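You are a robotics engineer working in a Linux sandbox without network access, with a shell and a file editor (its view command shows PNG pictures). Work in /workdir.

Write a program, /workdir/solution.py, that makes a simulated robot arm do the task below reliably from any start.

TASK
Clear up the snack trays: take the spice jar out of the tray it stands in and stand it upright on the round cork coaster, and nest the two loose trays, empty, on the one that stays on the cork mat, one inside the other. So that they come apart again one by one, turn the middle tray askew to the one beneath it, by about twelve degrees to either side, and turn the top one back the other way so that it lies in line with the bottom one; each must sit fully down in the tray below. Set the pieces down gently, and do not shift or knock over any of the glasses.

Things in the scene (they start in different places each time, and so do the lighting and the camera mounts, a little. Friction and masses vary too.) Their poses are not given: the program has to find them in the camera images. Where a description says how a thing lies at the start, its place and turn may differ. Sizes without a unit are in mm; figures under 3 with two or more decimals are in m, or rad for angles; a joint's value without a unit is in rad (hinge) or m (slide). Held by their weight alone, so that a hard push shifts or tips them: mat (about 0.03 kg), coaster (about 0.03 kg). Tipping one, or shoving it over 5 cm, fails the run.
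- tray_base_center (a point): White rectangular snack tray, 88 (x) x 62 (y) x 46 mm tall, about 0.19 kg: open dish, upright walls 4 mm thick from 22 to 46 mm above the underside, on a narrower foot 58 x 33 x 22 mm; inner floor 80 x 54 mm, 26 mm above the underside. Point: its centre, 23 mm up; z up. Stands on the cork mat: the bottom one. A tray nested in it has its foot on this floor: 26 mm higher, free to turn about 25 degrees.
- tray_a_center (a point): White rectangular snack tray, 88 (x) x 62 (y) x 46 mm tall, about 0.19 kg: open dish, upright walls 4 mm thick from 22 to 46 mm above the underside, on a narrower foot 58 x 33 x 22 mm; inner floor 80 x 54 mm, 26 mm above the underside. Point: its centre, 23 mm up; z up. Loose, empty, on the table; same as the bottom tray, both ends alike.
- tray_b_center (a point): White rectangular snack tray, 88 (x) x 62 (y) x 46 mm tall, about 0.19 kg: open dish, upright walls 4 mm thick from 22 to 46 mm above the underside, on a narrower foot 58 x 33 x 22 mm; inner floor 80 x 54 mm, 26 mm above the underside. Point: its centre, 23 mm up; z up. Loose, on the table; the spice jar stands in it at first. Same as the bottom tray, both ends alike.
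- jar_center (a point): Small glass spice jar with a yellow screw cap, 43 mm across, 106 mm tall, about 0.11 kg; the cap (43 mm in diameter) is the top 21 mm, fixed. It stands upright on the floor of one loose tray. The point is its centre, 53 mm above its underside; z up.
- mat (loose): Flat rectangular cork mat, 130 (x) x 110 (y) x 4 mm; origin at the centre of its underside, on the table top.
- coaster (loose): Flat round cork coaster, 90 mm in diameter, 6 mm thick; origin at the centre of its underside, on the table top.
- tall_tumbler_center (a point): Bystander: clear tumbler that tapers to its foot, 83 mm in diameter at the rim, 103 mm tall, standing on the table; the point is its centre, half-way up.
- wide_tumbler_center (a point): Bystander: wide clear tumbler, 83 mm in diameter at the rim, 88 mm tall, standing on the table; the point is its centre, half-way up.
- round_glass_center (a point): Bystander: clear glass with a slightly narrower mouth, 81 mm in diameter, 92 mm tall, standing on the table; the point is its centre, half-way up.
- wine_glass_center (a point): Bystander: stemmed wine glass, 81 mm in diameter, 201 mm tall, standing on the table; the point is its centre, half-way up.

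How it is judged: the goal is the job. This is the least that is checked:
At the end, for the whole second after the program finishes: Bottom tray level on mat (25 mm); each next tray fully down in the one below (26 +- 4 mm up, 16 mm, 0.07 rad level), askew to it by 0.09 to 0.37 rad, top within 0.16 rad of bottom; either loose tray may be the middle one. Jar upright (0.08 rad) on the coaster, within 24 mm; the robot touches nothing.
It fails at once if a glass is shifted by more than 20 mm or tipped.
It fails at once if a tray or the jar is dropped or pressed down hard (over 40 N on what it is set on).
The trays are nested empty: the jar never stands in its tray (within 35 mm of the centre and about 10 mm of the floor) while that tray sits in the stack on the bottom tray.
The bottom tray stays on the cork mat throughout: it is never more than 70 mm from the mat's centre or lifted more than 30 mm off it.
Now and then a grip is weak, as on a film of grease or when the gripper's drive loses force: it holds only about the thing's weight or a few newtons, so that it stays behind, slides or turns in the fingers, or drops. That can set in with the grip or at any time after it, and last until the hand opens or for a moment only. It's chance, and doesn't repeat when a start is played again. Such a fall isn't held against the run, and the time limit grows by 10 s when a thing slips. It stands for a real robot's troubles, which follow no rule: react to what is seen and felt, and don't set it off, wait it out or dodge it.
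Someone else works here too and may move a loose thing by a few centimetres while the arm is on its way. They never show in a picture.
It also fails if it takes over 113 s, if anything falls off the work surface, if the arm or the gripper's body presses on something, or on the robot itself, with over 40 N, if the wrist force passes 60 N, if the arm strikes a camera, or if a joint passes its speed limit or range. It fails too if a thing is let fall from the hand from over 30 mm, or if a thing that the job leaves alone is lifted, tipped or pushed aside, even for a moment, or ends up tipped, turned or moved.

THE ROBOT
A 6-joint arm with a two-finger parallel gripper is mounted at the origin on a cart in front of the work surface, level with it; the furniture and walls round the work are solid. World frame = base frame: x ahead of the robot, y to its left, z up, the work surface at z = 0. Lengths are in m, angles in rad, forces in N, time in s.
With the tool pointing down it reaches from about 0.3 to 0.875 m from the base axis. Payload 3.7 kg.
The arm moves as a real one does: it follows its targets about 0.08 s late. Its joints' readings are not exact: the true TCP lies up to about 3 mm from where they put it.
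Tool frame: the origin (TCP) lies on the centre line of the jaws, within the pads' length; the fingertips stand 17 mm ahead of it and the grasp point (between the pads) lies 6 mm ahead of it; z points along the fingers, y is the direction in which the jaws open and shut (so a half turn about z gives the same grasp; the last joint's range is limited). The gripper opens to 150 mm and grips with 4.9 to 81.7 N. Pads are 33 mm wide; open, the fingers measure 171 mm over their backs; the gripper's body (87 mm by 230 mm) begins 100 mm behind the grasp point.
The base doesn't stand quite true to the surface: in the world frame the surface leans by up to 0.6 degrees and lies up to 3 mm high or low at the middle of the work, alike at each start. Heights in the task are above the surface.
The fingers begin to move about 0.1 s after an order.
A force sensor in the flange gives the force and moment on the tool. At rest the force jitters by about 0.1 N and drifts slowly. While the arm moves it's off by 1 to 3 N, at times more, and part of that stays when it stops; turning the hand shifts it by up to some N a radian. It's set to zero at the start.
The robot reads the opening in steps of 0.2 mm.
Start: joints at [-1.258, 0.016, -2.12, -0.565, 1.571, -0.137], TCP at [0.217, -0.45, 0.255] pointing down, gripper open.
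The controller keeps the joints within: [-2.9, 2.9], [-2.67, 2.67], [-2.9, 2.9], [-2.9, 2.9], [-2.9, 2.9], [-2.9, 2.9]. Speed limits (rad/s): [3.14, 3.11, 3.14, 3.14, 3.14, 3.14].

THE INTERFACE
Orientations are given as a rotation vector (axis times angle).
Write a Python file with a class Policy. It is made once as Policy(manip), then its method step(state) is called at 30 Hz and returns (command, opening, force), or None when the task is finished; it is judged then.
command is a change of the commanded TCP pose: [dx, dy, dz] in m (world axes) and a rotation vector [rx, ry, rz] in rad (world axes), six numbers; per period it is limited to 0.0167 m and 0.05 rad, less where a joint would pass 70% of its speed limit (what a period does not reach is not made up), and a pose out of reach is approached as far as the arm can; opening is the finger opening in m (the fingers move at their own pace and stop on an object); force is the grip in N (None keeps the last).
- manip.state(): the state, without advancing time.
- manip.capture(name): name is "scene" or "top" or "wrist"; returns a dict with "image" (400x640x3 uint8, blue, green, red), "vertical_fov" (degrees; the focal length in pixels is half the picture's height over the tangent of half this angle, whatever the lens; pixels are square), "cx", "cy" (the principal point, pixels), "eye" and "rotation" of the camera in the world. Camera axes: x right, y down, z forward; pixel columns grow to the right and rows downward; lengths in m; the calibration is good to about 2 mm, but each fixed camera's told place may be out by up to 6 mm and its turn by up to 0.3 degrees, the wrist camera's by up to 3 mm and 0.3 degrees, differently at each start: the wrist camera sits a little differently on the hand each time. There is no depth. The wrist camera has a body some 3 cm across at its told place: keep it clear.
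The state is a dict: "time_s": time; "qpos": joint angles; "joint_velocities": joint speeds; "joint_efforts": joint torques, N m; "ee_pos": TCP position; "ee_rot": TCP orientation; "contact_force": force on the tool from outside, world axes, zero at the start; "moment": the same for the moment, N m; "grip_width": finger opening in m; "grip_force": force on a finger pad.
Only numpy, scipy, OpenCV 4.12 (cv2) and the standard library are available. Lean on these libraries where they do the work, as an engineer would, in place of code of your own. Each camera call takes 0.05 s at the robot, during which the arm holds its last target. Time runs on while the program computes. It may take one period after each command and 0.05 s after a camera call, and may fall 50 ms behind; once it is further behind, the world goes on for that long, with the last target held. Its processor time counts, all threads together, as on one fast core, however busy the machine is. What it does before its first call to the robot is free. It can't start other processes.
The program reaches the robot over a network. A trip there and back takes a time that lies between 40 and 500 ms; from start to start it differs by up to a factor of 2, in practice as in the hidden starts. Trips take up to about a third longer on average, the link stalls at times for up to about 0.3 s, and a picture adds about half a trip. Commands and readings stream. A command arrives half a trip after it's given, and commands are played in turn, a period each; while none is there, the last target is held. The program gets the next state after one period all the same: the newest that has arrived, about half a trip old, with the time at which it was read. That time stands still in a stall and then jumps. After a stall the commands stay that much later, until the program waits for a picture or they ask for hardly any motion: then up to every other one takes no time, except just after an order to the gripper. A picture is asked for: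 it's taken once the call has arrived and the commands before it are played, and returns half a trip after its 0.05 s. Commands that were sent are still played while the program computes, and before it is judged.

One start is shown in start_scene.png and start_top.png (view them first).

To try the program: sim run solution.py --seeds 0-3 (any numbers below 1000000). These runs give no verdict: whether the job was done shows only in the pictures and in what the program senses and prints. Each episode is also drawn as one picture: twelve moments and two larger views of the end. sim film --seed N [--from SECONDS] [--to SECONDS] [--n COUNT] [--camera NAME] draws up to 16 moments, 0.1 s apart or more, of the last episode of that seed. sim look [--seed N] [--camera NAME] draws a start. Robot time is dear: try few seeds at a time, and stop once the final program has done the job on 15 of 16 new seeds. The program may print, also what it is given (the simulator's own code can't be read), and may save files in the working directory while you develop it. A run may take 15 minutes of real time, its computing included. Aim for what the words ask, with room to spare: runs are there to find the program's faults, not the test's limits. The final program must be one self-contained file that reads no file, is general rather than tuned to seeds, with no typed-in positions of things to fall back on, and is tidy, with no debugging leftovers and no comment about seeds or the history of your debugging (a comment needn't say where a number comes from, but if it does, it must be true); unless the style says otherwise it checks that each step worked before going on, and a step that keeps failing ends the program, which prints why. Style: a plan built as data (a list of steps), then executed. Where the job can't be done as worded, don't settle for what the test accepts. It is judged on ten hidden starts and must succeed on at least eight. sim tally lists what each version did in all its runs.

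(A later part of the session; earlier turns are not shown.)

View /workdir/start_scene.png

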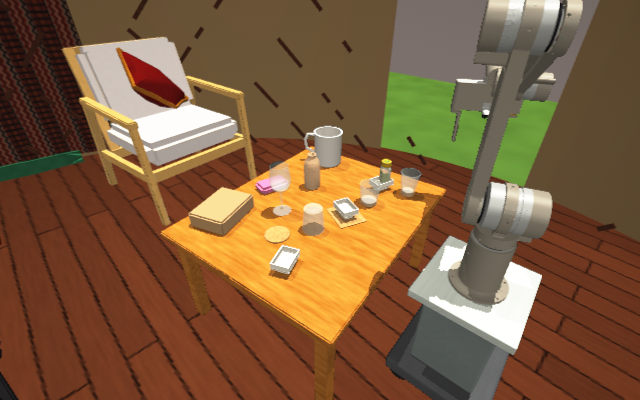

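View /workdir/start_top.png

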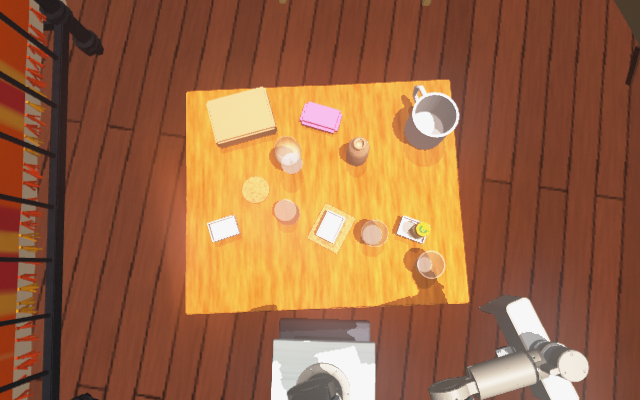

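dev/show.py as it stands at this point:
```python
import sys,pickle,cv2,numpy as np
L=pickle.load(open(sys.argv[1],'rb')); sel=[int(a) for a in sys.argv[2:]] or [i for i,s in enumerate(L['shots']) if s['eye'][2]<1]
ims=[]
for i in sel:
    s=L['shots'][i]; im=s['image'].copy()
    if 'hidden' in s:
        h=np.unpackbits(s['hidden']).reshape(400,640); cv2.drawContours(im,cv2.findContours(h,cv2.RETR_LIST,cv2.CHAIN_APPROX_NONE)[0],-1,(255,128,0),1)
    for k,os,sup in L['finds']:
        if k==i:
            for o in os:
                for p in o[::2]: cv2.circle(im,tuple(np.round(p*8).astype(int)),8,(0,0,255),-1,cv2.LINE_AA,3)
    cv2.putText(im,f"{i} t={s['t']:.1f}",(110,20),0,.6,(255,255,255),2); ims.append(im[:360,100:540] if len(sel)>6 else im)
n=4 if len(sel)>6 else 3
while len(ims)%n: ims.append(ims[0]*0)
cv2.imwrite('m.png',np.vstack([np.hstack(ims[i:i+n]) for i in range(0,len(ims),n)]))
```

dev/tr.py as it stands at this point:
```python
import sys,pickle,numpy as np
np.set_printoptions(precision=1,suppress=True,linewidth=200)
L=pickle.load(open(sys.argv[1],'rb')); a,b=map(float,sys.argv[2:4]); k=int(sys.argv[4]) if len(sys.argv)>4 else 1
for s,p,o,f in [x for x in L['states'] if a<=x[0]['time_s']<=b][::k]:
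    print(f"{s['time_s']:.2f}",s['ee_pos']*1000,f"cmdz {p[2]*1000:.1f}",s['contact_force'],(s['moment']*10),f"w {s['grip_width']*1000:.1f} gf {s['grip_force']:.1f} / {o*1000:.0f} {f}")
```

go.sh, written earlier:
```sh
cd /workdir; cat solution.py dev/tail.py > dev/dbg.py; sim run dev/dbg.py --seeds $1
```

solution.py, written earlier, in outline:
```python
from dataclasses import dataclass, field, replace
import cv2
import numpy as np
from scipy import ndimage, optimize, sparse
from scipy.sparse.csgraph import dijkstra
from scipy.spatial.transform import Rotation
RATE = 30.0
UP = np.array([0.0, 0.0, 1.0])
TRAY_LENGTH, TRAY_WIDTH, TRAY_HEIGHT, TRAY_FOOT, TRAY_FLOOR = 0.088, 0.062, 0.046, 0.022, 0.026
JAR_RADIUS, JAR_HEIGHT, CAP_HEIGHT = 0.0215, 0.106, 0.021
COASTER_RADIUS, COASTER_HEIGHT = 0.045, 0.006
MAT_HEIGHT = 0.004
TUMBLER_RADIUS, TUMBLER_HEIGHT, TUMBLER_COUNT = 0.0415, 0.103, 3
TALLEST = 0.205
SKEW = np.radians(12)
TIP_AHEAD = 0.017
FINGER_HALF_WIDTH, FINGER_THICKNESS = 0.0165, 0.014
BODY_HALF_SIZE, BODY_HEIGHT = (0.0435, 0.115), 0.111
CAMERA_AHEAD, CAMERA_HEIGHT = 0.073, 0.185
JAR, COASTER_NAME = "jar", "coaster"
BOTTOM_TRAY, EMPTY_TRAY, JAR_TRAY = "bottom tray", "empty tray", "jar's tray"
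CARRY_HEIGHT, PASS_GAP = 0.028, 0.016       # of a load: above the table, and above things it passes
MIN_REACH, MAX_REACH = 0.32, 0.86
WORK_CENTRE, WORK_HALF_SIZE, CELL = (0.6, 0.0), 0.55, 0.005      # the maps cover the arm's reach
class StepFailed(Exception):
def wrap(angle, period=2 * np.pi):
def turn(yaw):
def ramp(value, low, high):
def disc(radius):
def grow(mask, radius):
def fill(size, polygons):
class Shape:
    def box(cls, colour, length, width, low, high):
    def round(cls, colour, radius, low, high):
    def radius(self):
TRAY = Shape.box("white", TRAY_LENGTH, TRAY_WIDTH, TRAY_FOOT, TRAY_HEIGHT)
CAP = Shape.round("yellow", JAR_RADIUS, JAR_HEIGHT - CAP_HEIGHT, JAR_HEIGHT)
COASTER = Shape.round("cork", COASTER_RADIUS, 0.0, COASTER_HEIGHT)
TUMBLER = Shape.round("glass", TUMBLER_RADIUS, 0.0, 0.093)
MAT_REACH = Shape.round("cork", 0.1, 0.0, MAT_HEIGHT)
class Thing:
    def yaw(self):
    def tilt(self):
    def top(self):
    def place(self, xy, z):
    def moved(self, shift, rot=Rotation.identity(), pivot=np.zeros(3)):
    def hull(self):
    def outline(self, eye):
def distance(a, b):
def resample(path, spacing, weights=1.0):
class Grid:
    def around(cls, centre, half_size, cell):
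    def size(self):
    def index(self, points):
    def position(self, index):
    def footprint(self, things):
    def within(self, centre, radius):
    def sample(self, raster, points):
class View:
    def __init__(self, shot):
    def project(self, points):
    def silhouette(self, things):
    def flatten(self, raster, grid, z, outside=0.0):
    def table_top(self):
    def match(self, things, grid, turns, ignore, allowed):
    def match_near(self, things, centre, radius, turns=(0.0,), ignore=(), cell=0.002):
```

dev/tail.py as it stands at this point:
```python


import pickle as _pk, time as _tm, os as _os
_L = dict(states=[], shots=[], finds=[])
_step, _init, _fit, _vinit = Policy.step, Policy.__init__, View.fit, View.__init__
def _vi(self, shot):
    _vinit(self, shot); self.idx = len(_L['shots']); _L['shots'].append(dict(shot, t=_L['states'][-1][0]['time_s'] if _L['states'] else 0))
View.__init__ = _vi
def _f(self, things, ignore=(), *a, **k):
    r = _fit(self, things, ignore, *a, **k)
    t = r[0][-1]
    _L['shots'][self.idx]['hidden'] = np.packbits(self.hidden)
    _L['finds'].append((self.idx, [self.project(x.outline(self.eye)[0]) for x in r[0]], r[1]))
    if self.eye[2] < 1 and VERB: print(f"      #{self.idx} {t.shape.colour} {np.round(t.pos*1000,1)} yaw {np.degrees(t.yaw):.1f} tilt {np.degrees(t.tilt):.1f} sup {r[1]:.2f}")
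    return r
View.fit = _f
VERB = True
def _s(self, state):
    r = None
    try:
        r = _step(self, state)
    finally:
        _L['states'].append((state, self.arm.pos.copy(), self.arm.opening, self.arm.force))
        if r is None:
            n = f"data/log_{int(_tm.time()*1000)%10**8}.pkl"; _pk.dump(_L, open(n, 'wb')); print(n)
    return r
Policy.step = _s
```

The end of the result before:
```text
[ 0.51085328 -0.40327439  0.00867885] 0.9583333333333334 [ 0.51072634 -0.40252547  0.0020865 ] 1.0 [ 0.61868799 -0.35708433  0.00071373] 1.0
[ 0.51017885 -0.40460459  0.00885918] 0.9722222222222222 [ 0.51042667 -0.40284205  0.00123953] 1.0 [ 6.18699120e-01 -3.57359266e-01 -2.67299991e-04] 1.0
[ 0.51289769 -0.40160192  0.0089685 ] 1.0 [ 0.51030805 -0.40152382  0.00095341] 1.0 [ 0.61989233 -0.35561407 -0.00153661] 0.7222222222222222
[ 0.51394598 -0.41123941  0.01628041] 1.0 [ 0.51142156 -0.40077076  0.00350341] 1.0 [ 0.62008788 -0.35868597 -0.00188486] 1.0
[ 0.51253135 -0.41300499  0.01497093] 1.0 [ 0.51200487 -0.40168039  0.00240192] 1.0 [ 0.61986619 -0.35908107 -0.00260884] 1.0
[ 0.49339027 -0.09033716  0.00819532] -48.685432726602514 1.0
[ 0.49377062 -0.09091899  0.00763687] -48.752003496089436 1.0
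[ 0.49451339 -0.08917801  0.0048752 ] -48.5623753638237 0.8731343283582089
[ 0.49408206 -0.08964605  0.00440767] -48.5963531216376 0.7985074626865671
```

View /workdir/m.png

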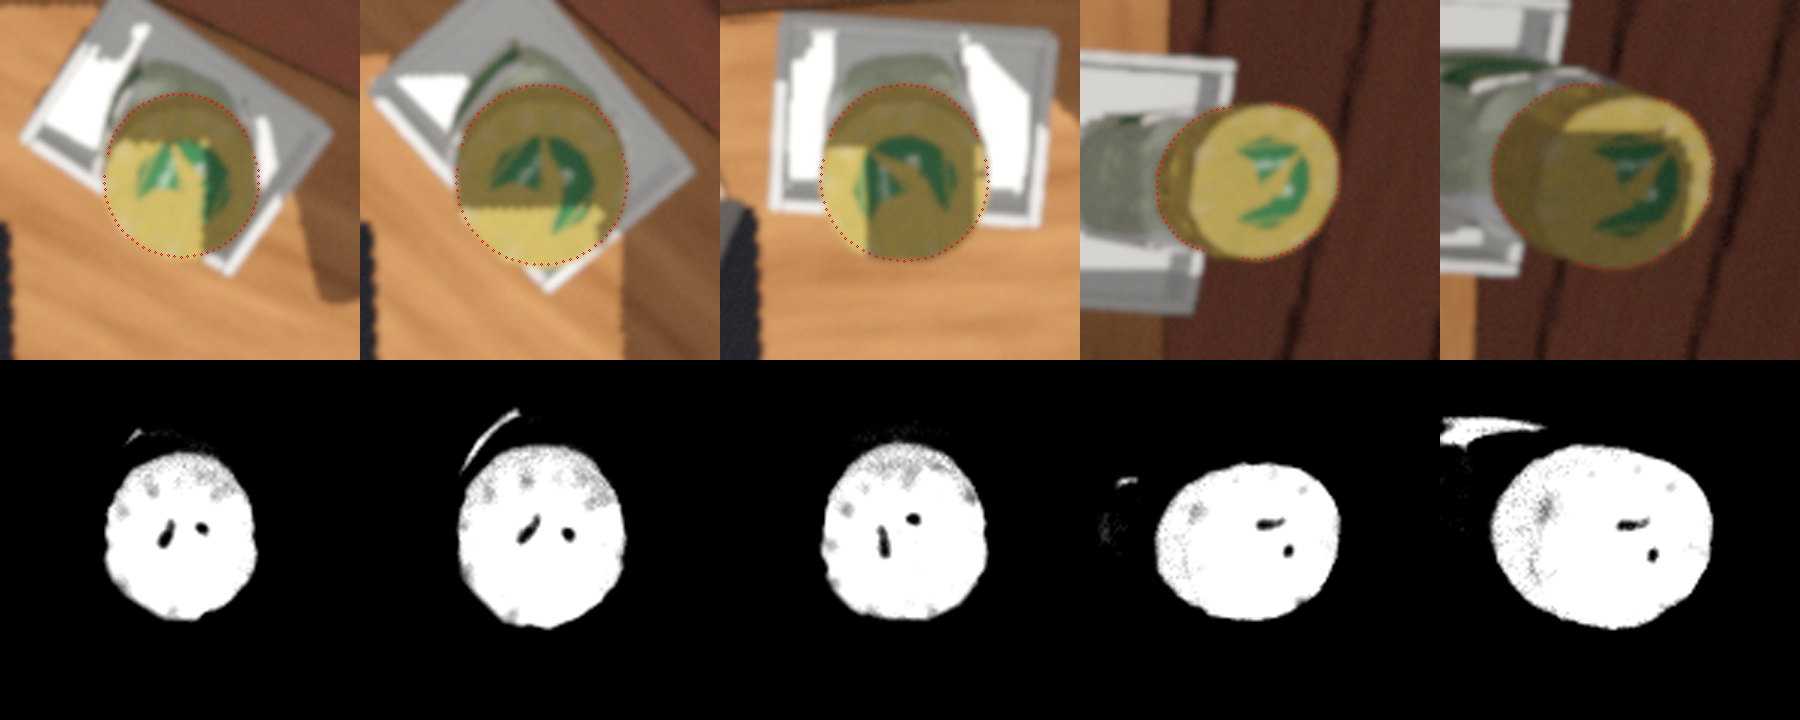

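```bash
cd /workdir; sed -i 's/^CAP = Shape.round("yellow", JAR_RADIUS, \(.*\))$/CAP = Shape.round("yellow", 0.95 * JAR_RADIUS, \1)      # it looks a little smaller than it is/' solution.py; sed -i 's/^VERB = True/VERB = True; np.set_printoptions(suppress=True)/' dev/tail.py; bash dev/go.sh 0
```

```text
seed 0: ran (42.25 s, 1.43 s of it while the program computed)
  peaks (forces smoothed over 0.04 s; joint_speed as a share of its limit): {'wrist_N': 23.06, 'joint_speed': 0.41}
  printed:
          #1 yellow [ 513.1 -406.3   23.9] yaw 0.0 tilt 0.0 sup 0.96
          #2 yellow [ 512.8 -406.4   24. ] yaw 0.0 tilt 0.0 sup 0.97
          #4 yellow [ 580.9 -348.4   49.3] yaw 40.8 tilt 0.0 sup 1.00
          #4 cork [ 619.  -358.8   -2.3] yaw 0.0 tilt 0.0 sup 0.98
          #5 yellow [ 614.2 -356.9    0.9] yaw 40.8 tilt 0.0 sup 0.90
     10.4 s  felt False high -7.1
          #6 yellow [ 622.  -360.6    6.5] yaw 40.8 tilt 0.0 sup 1.00
     12.0 s  jar onto coaster: 3.5 mm off centre, +2.7 mm in height
          #7 white [389.2 252.3   3.5] yaw -56.9 tilt 0.0 sup 1.00
          #8 white [388.6 252.2   2.6] yaw -57.1 tilt 0.0 sup 1.00
          #10 white [458.9 -22.5  77.8] yaw -61.5 tilt 0.0 sup 0.83
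          #10 white [492.6 -87.4   6. ] yaw -48.8 tilt 0.0 sup 1.00
          #11 white [493.1 -87.4  66.1] yaw -60.7 tilt 0.0 sup 0.81
     24.7 s  felt True high -3.3
          #12 white [490.3 -80.2  31. ] yaw -60.4 tilt 0.0 sup 1.00
     26.3 s  empty tray onto bottom tray: 7.6 mm off centre, -1.0 mm in height, -11.6 degrees to the bottom tray
          #13 white [ 511.4 -403.9    0.8] yaw -4.0 tilt 0.0 sup 1.00
          #14 white [ 510.8 -404.2   -0.8] yaw -4.0 tilt 0.0 sup 1.00
          #16 white [431.3 -16.3 111. ] yaw -48.8 tilt 0.0 sup 1.00
          #16 white [490.3 -80.4  31.5] yaw -60.4 tilt 0.0 sup 1.00
          #17 white [499.1 -90.8  92.5] yaw -48.8 tilt 0.0 sup 0.70
     39.4 s  felt True high -1.7
          #18 white [498.2 -88.   53.8] yaw -48.4 tilt 0.0 sup 0.90
     40.8 s  jar's tray onto empty tray: 11.0 mm off centre, -3.8 mm in height, +0.4 degrees to the bottom tray
     40.8 s  done
    data/log_17753131.pkl
seed 0 drawn, picture: /workdir/pics/film_3_0.png
1 run
```

```bash
cd /workdir; python3 dev/show.py data/log_17753131.pkl; python3 dev/tr.py data/log_17753131.pkl 3.4 11 4;  python3 dev/tr.py data/log_17753131.pkl 23.8 25.4
```

View /workdir/m.png

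```text
3.52 [ 513.1 -406.4  160.8] cmdz 160.6 [-1.4  0.7 -0.2] [0.4 0.6 0.2] w 66.9 gf 0.0 / 67 25.0
3.67 [ 513.2 -406.5  160.9] cmdz 158.8 [-1.7  0.7 -0.3] [0.3 0.8 0. ] w 66.9 gf 0.0 / 67 25.0
3.80 [ 513.6 -406.8  161.4] cmdz 156.9 [-1.3  0.3 -0.4] [0.2 0.6 0.2] w 66.9 gf 0.0 / 67 25.0
3.94 [ 513.8 -407.   160.6] cmdz 156.8 [-1.7  0.8 -0.5] [ 0.3  0.5 -0.1] w 66.9 gf 0.0 / 67 25.0
4.08 [ 513.2 -406.3  157.5] cmdz 151.8 [-1.   0.8 -0.1] [ 0.4  0.6 -0. ] w 66.9 gf 0.0 / 67 25.0
4.20 [ 513.1 -406.3  157. ] cmdz 141.8 [-0.8  0.7  0.1] [ 0.3  0.3 -0. ] w 66.9 gf 0.0 / 67 25.0
4.34 [ 513.8 -407.   152.3] cmdz 132.8 [-1.7 -0.2 -0.4] [-0.1  0.4  0.1] w 66.9 gf 0.0 / 67 25.0
4.47 [ 512.9 -406.   139.9] cmdz 122.8 [-0.4  1.1 -0.6] [0.2 0.2 0.1] w 66.9 gf 0.0 / 67 25.0
4.60 [ 512.9 -406.1  131.2] cmdz 112.8 [-0.6  0.7  0.2] [0.1 0.5 0.1] w 66.9 gf 0.0 / 67 25.0
4.74 [ 513.1 -406.3  121.3] cmdz 102.8 [-0.8 -0.4  0. ] [-0.   0.4  0.1] w 66.9 gf 0.0 / 67 25.0
4.87 [ 513.1 -406.2  111.8] cmdz 92.8 [-1.  -0.5  0. ] [-0.1  0.4  0.2] w 66.9 gf 0.0 / 67 25.0
5.00 [ 513.1 -406.3  101.9] cmdz 82.8 [-0.8 -0.2 -0.2] [ 0.1  0.5 -0. ] w 66.9 gf 0.0 / 67 25.0
5.13 [ 513.1 -406.3   91.9] cmdz 81.0 [-1.9 -0.2 -1. ] [ 0.1  0.2 -0.1] w 66.9 gf 0.0 / 67 25.0
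5.28 [ 512.8 -406.    81.6] cmdz 81.0 [-0.9 -0.5 -1. ] [-0.   0.2  0. ] w 66.9 gf 0.0 / 0 25.0
5.41 [ 512.6 -405.8   79.6] cmdz 81.0 [-1.   1.  -0.6] [0.4 0.2 0.1] w 66.9 gf 0.0 / 0 25.0
5.53 [ 512.7 -405.9   80. ] cmdz 81.0 [-0.8 -0.  -0.3] [ 0.   0.1 -0.1] w 66.7 gf 0.0 / 0 25.0
5.67 [ 512.9 -406.    80.6] cmdz 81.0 [-0.1  0.7  0.1] [ 0.8 -0.3  0. ] w 47.9 gf 0.0 / 0 25.0
5.80 [ 512.8 -406.1   80.6] cmdz 81.0 [-0.9  0.2 -2. ] [ 0.4  0.4 -0. ] w 46.1 gf 25.0 / 0 25.0
6.25 [ 513.1 -406.3   81.1] cmdz 82.8 [-0.8  0.6 -2.1] [0.1 0.4 0.1] w 46.1 gf 25.0 / 0 25.0
6.39 [ 513.1 -406.3   81.2] cmdz 92.7 [-0.7  0.3 -2.3] [0.1 0.4 0.1] w 46.1 gf 25.0 / 0 25.0
6.52 [ 512.9 -406.1   83.6] cmdz 107.4 [-1.6 -0.2 -2.9] [0.2 0.4 0. ] w 46.1 gf 25.0 / 0 25.0
6.65 [ 512.8 -406.    94.8] cmdz 117.3 [ 0.   0.1 -2.6] [0.1 0.3 0.1] w 46.1 gf 25.0 / 0 25.0
6.79 [ 513.7 -406.9  112.2] cmdz 119.0 [-1.4 -0.1 -1.4] [0.2 0.5 0.1] w 46.1 gf 25.0 / 0 25.0
6.92 [ 513.9 -407.1  120.2] cmdz 119.0 [-1.3  0.9 -0.4] [ 0.2  0.4 -0. ] w 46.1 gf 25.0 / 0 25.0
7.06 [ 513.3 -406.6  120.1] cmdz 119.0 [-1.2  0.3 -2.1] [ 0.2  0.6 -0. ] w 46.1 gf 25.0 / 0 25.0
7.17 [ 514.1 -405.5  119.8] cmdz 119.0 [-1.9  0.2 -1.4] [-0.6  0.9 -0. ] w 46.1 gf 25.0 / 0 25.0
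7.32 [ 521.1 -396.2  119.3] cmdz 119.0 [-1.7  0.2 -1.4] [-0.2  0.9 -0.1] w 46.1 gf 25.0 / 0 25.0
7.46 [ 531.4 -382.2  119.3] cmdz 119.0 [-2.8  2.  -1.3] [ 0.8  0.6 -0. ] w 46.1 gf 25.0 / 0 25.0
7.59 [ 540.8 -370.   119.1] cmdz 119.0 [-4.1  0.3 -2.1] [0.3 1.6 0.4] w 46.1 gf 25.0 / 0 25.0
7.72 [ 553.  -359.8  119.1] cmdz 119.0 [-6.   0.9 -2.7] [0.3 1.8 0.5] w 46.1 gf 25.0 / 0 25.0
7.86 [ 567.5 -352.7  119.2] cmdz 119.0 [-4.6 -0.5 -0.1] [0.  1.8 0.4] w 42.0 gf 25.0 / 0 25.0
7.99 [ 580.5 -348.5  119.2] cmdz 119.0 [-7.  -1.6 -1.7] [-0.1  1.4  0.5] w 42.0 gf 25.0 / 0 25.0
8.12 [ 585.2 -347.   119. ] cmdz 118.8 [-6.5 -0.7 -1.4] [-0.1  1.8  0.5] w 42.0 gf 25.0 / 0 25.0
8.51 [ 585.1 -346.9  118.9] cmdz 117.0 [-6.8 -1.1 -1.4] [-0.4  2.1  0.5] w 42.0 gf 25.0 / 0 25.0
8.66 [ 585.5 -347.   118.9] cmdz 110.3 [-7.5 -1.6 -1.6] [-0.2  2.7  0.5] w 42.0 gf 25.0 / 0 25.0
8.79 [ 592.4 -349.   117.1] cmdz 98.2 [-7.1 -0.6 -1.1] [0.1 3.6 0.6] w 42.0 gf 25.0 / 0 25.0
8.93 [ 610.2 -353.9  109.7] cmdz 88.5 [-7.  -1.4 -0. ] [-0.3  1.7  0.4] w 42.0 gf 25.0 / 0 25.0
9.06 [ 622.3 -356.8   96.1] cmdz 87.3 [-7.  -1.9 -1.2] [-0.5  1.1  0.6] w 42.0 gf 25.0 / 0 10.0
9.18 [ 623.  -356.5   86.4] cmdz 87.3 [-6.4 -1.3 -1.7] [-0.3  2.1  0.3] w 42.0 gf 25.0 / 0 10.0
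9.57 [ 623.6 -356.9   87.5] cmdz 87.3 [-6.3 -1.3 -1.8] [-0.2  2.1  0.3] w 42.2 gf 10.0 / 0 10.0
9.72 [ 623.6 -357.    87.5] cmdz 85.8 [-6.5 -1.6 -1.8] [-0.6  2.3  0.4] w 42.2 gf 10.0 / 0 10.0
9.84 [ 623.8 -357.1   87.7] cmdz 84.6 [-6.2 -1.5 -1.3] [-0.4  2.1  0.2] w 42.2 gf 10.0 / 0 10.0
9.97 [ 624.2 -357.4   87.6] cmdz 84.6 [-7.1 -1.8 -0.8] [-0.6  2.2  0.3] w 42.2 gf 10.0 / 0 10.0
10.11 [ 623.7 -357.2   85.6] cmdz 83.1 [-6.7 -0.6 -0.9] [-0.1  2.2  0.5] w 42.2 gf 10.0 / 0 10.0
10.24 [ 623.7 -357.2   85. ] cmdz 82.1 [-6.2 -0.7 -0.7] [-0.3  2.1  0.4] w 42.2 gf 10.0 / 0 10.0
10.38 [ 623.7 -357.2   83.5] cmdz 82.1 [-6.3 -1.1 -0.9] [-0.1  2.2  0.5] w 42.2 gf 10.0 / 0 10.0
10.51 [ 623.5 -357.    82. ] cmdz 82.1 [-6.4 -0.5 -1.4] [-0.1  2.2  0.5] w 42.2 gf 10.0 / 62 25.0
10.65 [ 623.5 -357.    82. ] cmdz 82.1 [-6.4 -0.5 -1.2] [-0.1  2.2  0.6] w 42.0 gf 25.0 / 62 25.0
10.78 [ 623.6 -357.1   82.1] cmdz 82.1 [-6.7 -0.8  0.2] [-0.   2.3  0.6] w 56.6 gf 0.0 / 62 25.0
10.92 [ 623.6 -357.1   82.1] cmdz 85.6 [-6.5 -0.5  0.2] [-0.   2.4  0.4] w 61.8 gf 0.0 / 62 25.0
23.81 [491.1 -79.1  86.4] cmdz 83.7 [-0.7  0.3 -2.5] [0.2 0.4 0.1] w 61.9 gf 10.0 / 0 10.0
23.81 [491.1 -79.1  86.4] cmdz 83.4 [-0.7  0.3 -2.5] [0.2 0.4 0.1] w 61.9 gf 10.0 / 0 10.0
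23.88 [491.1 -79.1  85.8] cmdz 83.0 [-0.8  0.2 -2.7] [0.2 0.3 0. ] w 61.9 gf 10.0 / 0 10.0
23.92 [491.2 -79.1  85.5] cmdz 82.6 [-0.8  0.1 -2.7] [0.2 0.4 0. ] w 61.9 gf 10.0 / 0 10.0
23.95 [491.2 -79.1  85.2] cmdz 82.3 [-0.4  0.4 -2.8] [0.3 0.4 0. ] w 61.9 gf 10.0 / 0 10.0
23.97 [491.3 -79.1  85. ] cmdz 82.0 [-1.   0.4 -3. ] [0.2 0.6 0.1] w 61.9 gf 10.0 / 0 10.0
24.02 [491.3 -79.1  84.5] cmdz 81.7 [-1.   0.6 -3.2] [0.  0.3 0.1] w 61.9 gf 10.0 / 0 10.0
24.04 [491.2 -79.1  84.2] cmdz 81.3 [-0.7  0.6 -3.1] [0.1 0.2 0.2] w 61.9 gf 10.0 / 0 10.0
24.06 [491.2 -79.1  84. ] cmdz 81.0 [-0.7  0.2 -3.6] [0.1 0.3 0.1] w 61.9 gf 10.0 / 0 10.0
24.06 [491.2 -79.1  84. ] cmdz 81.0 [-0.7  0.2 -3.6] [0.1 0.3 0.1] w 61.9 gf 10.0 / 0 10.0
24.06 [491.2 -79.1  84. ] cmdz 81.0 [-0.7  0.2 -3.6] [0.1 0.3 0.1] w 61.9 gf 10.0 / 0 10.0
24.06 [491.2 -79.1  84. ] cmdz 81.0 [-0.7  0.2 -3.6] [0.1 0.3 0.1] w 61.9 gf 10.0 / 0 10.0
24.06 [491.2 -79.1  84. ] cmdz 81.0 [-0.7  0.2 -3.6] [0.1 0.3 0.1] w 61.9 gf 10.0 / 0 10.0
24.06 [491.2 -79.1  84. ] cmdz 81.0 [-0.7  0.2 -3.6] [0.1 0.3 0.1] w 61.9 gf 10.0 / 0 10.0
24.06 [491.2 -79.1  84. ] cmdz 81.0 [-0.7  0.2 -3.6] [0.1 0.3 0.1] w 61.9 gf 10.0 / 0 10.0
24.32 [491.1 -79.   81.9] cmdz 80.6 [-0.2  0.1 -2.2] [ 0.1 -0.   0. ] w 61.9 gf 10.0 / 0 10.0
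24.34 [491.1 -79.   81.9] cmdz 80.2 [-0.2 -0.4 -2.2] [-0.  -0.   0.1] w 61.9 gf 10.0 / 0 10.0
24.38 [491.1 -79.   81.9] cmdz 79.8 [-0.2 -0.1 -2.3] [ 0.  -0.  -0.1] w 61.9 gf 10.0 / 0 10.0
24.41 [491.1 -79.   81.9] cmdz 79.5 [-0.4  0.1 -2.2] [0.1 0.  0.1] w 61.9 gf 10.0 / 0 10.0
24.45 [491.2 -79.1  82. ] cmdz 79.1 [-0.6 -0.4 -2.2] [-0.   0.3 -0. ] w 61.9 gf 10.0 / 0 10.0
24.48 [491.4 -79.1  82. ] cmdz 79.0 [-0.9 -0.  -2. ] [ 0.1  0.1 -0.1] w 61.9 gf 10.0 / 0 10.0
24.52 [491.4 -79.1  81.7] cmdz 78.7 [-0.9  0.1 -2. ] [0.1 0.2 0.1] w 61.9 gf 10.0 / 0 10.0
24.54 [491.4 -79.1  81.5] cmdz 78.5 [-0.8  0.5 -2.2] [0.3 0.1 0.2] w 61.9 gf 10.0 / 0 10.0
24.58 [491.4 -79.1  81.3] cmdz 78.3 [-0.8  0.9  1.1] [1.2 1.3 0.1] w 61.9 gf 10.0 / 0 10.0
24.61 [491.4 -79.1  81.3] cmdz 78.3 [-1.6  1.3  1.5] [1.4 4.  0.1] w 61.9 gf 10.0 / 0 10.0
24.65 [491.5 -79.1  81.3] cmdz 78.3 [-3.8  1.3  4.5] [2.  7.7 0.2] w 61.9 gf 10.0 / 0 10.0
24.68 [491.7 -79.2  81.2] cmdz 78.3 [-5.3  1.6  7.9] [ 1.9 12.4  0.1] w 61.9 gf 10.0 / 78 25.0
24.71 [491.9 -79.2  81.2] cmdz 78.3 [-6.8  1.8 10.6] [ 2.7 14.8  0.1] w 61.9 gf 10.0 / 78 25.0
24.75 [492.1 -79.3  81.1] cmdz 78.3 [-7.6  2.5 12.1] [ 4.1 15.4 -0.1] w 61.9 gf 10.0 / 78 25.0
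24.78 [492.2 -79.3  80.9] cmdz 78.3 [-7.8  2.3 12.7] [ 2.6 15.8 -0.1] w 61.9 gf 10.0 / 78 25.0
24.82 [492.3 -79.4  80.7] cmdz 78.3 [-7.4  1.6 12.7] [ 1.5 15.6 -0.4] w 61.9 gf 10.0 / 78 25.0
24.85 [492.4 -79.5  80.5] cmdz 78.3 [-7.1  1.2 12.7] [ 0.8 15.6 -0.3] w 61.9 gf 10.0 / 78 25.0
24.88 [492.4 -79.5  80.3] cmdz 78.3 [-7.2  1.2 13.1] [ 0.3 15.8 -0.3] w 61.9 gf 10.0 / 78 25.0
24.91 [492.5 -79.6  80.2] cmdz 78.3 [-9.8  1.9 18. ] [ 1.7 21.6 -0.3] w 61.9 gf 25.0 / 78 25.0
24.95 [492.5 -79.6  80.2] cmdz 78.3 [-10.1   2.5  19.3] [ 3.9 24.9 -0.1] w 61.9 gf 25.0 / 78 25.0
24.98 [492.6 -79.6  80.2] cmdz 78.3 [-10.    2.3  18.4] [ 4.  23.6 -0.3] w 61.9 gf 25.0 / 78 25.0
25.01 [492.5 -79.6  80.2] cmdz 78.3 [-2.8 -0.6  3.4] [-1.4  3.3  0.1] w 62.1 gf 1.0 / 78 25.0
25.05 [492.4 -79.4  79.8] cmdz 78.3 [-0.4  0.1  0.3] [-0.  -0.2  0.1] w 65.7 gf 0.0 / 78 25.0
25.08 [492.2 -79.3  79.5] cmdz 78.3 [-1.1  0.7 -0.5] [0.1 0.4 0. ] w 70.3 gf 0.0 / 78 25.0
25.11 [492.1 -79.3  79.3] cmdz 78.3 [-1.2  0.6 -1. ] [0.4 0.5 0.3] w 73.3 gf 0.0 / 78 25.0
25.14 [492.  -79.3  79.1] cmdz 78.3 [-1.   0.2 -0.3] [0.2 0.6 0.2] w 75.6 gf 0.0 / 78 25.0
25.18 [491.9 -79.2  78.9] cmdz 78.7 [-1.1  0.4 -0.6] [0.2 0.4 0. ] w 77.1 gf 0.0 / 78 25.0
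25.22 [491.8 -79.2  78.8] cmdz 79.7 [-1.   0.3 -0.1] [0.3 0.5 0.1] w 77.4 gf 0.0 / 78 25.0
25.24 [491.7 -79.2  78.7] cmdz 81.6 [-1.  -0.  -0.2] [0.1 0.5 0.1] w 77.6 gf 0.0 / 78 25.0
25.27 [491.6 -79.2  78.7] cmdz 84.6 [-1.  -0.  -0.6] [ 0.2  0.3 -0. ] w 77.8 gf 0.0 / 78 25.0
25.31 [491.6 -79.1  78.6] cmdz 88.7 [-1.   0.4  0.1] [0.3 0.4 0. ] w 78.0 gf 0.0 / 78 25.0
25.35 [491.5 -79.1  78.6] cmdz 94.0 [-1.4  0.4 -0.3] [ 0.3  0.5 -0. ] w 78.0 gf 0.0 / 78 25.0
25.38 [491.4 -79.1  78.5] cmdz 100.2 [-0.9  0.5 -0.5] [0.2 0.3 0.1] w 78.0 gf 0.0 / 78 25.0
```

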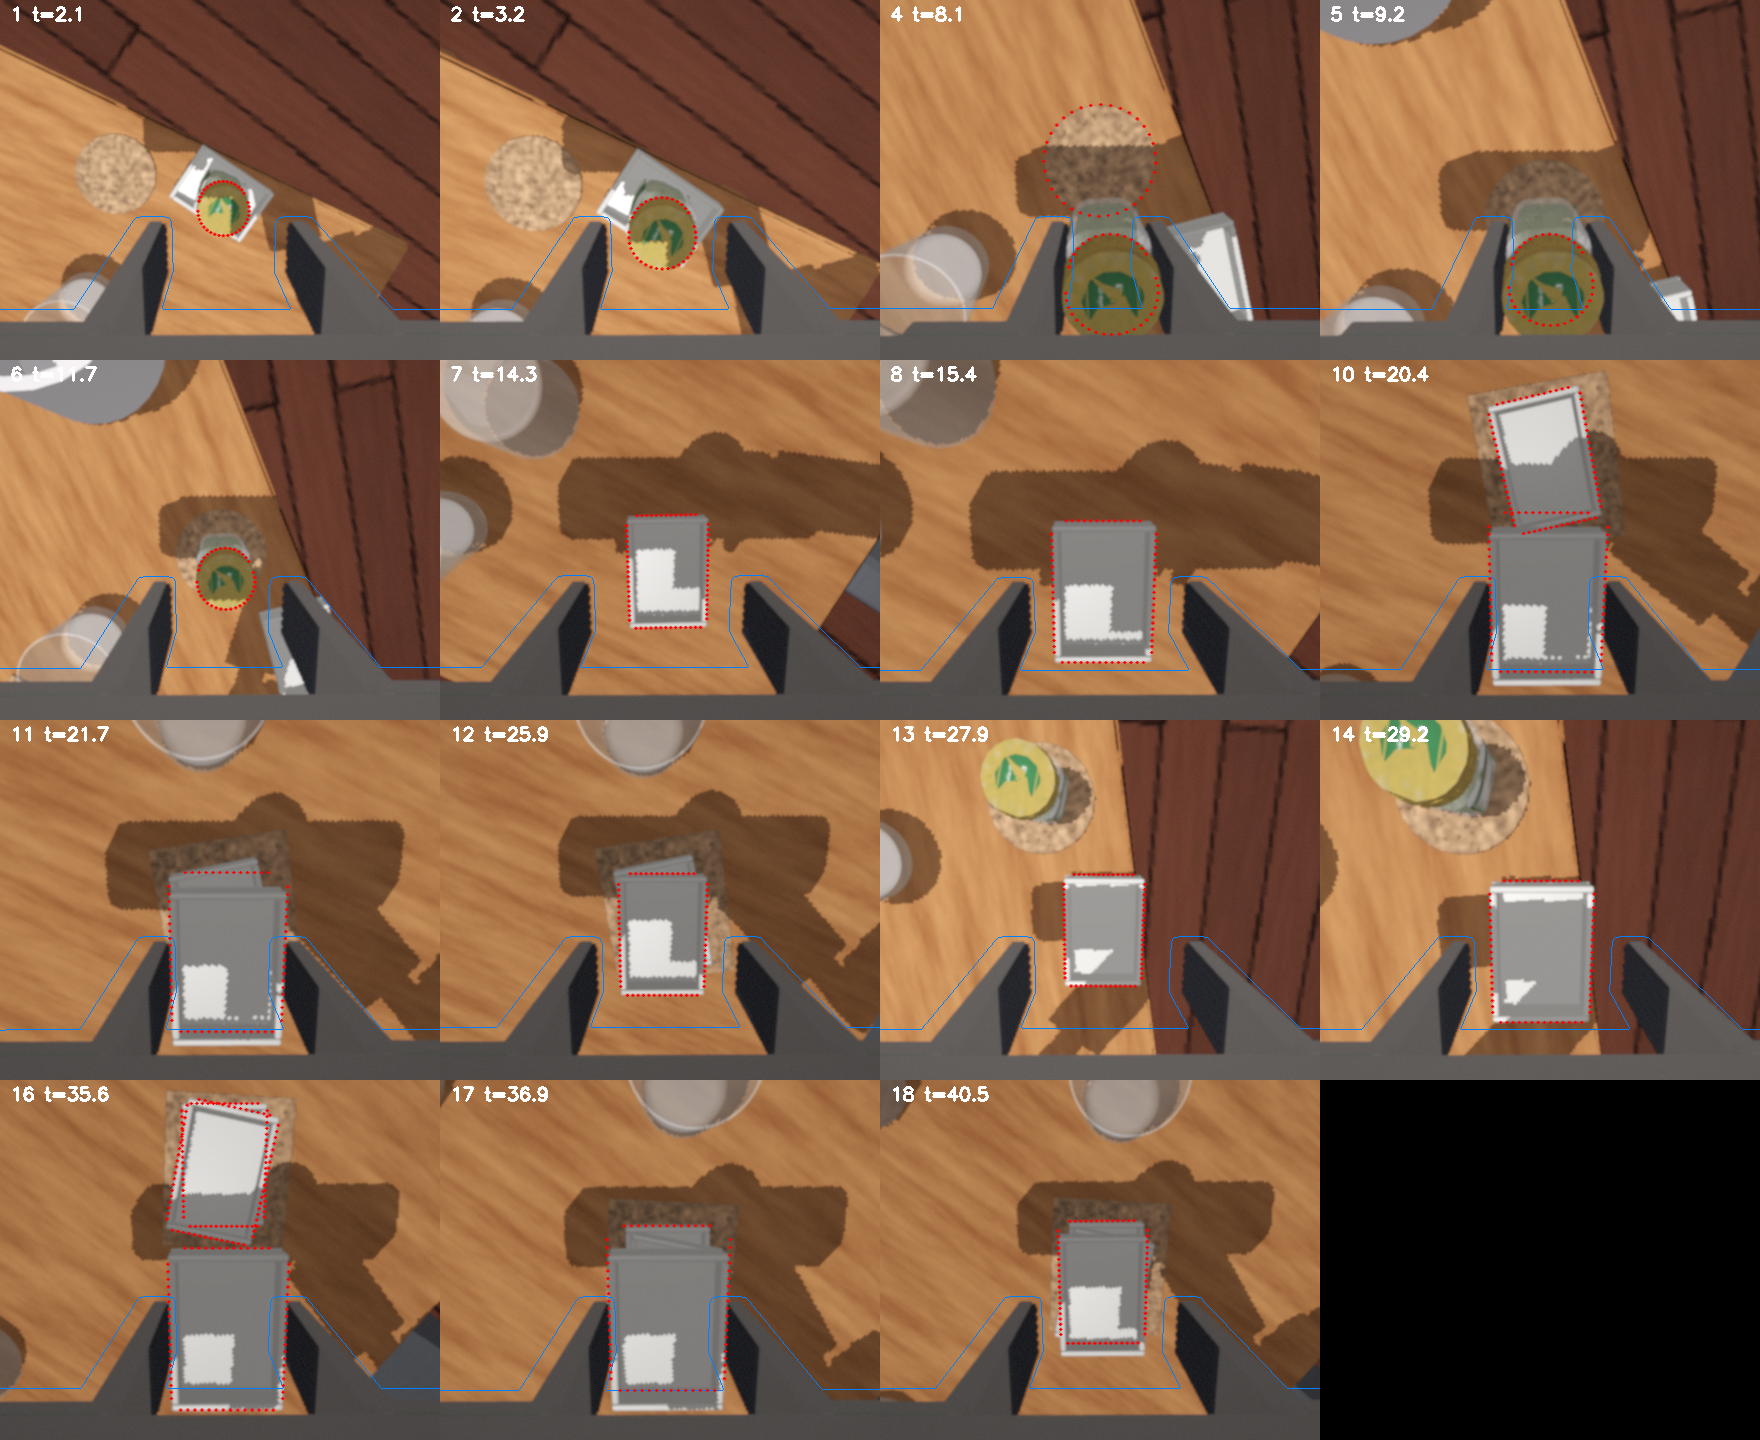

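```bash
cd /workdir; cat > dev/t3.py <<'E'
import sys,pickle; sys.path.insert(0,'.')
from solution import *
L=pickle.load(open('data/log_17753131.pkl','rb')); L2=pickle.load(open('data/log_17661940.pkl','rb'))
ims=[]
for s,p in [(L['shots'][1],[.513,-.406,.026]),(L['shots'][2],[.513,-.406,.026]),(L2['shots'][3],[.513,-.406,.026]),(L['shots'][6],[.622,-.36,.006])]:
    v=View(s); t=Thing(CAP,np.array(p)); u=v.project(t.pos+.06*UP).astype(int)
    b,g,r=cv2.split(s['image'].astype(np.float32)+1); e=np.clip((g-np.maximum(r,b))/g*1500+60,0,255).astype(np.uint8)
    ims.append(np.vstack([cv2.resize(im[u[1]-55:u[1]+55,u[0]-55:u[0]+55],None,fx=4,fy=4,interpolation=cv2.INTER_CUBIC) for im in (s['image'],cv2.merge([e]*3))]))
cv2.imwrite('m.png',np.hstack(ims))
E
python3 dev/t3.py
```

View /workdir/m.png

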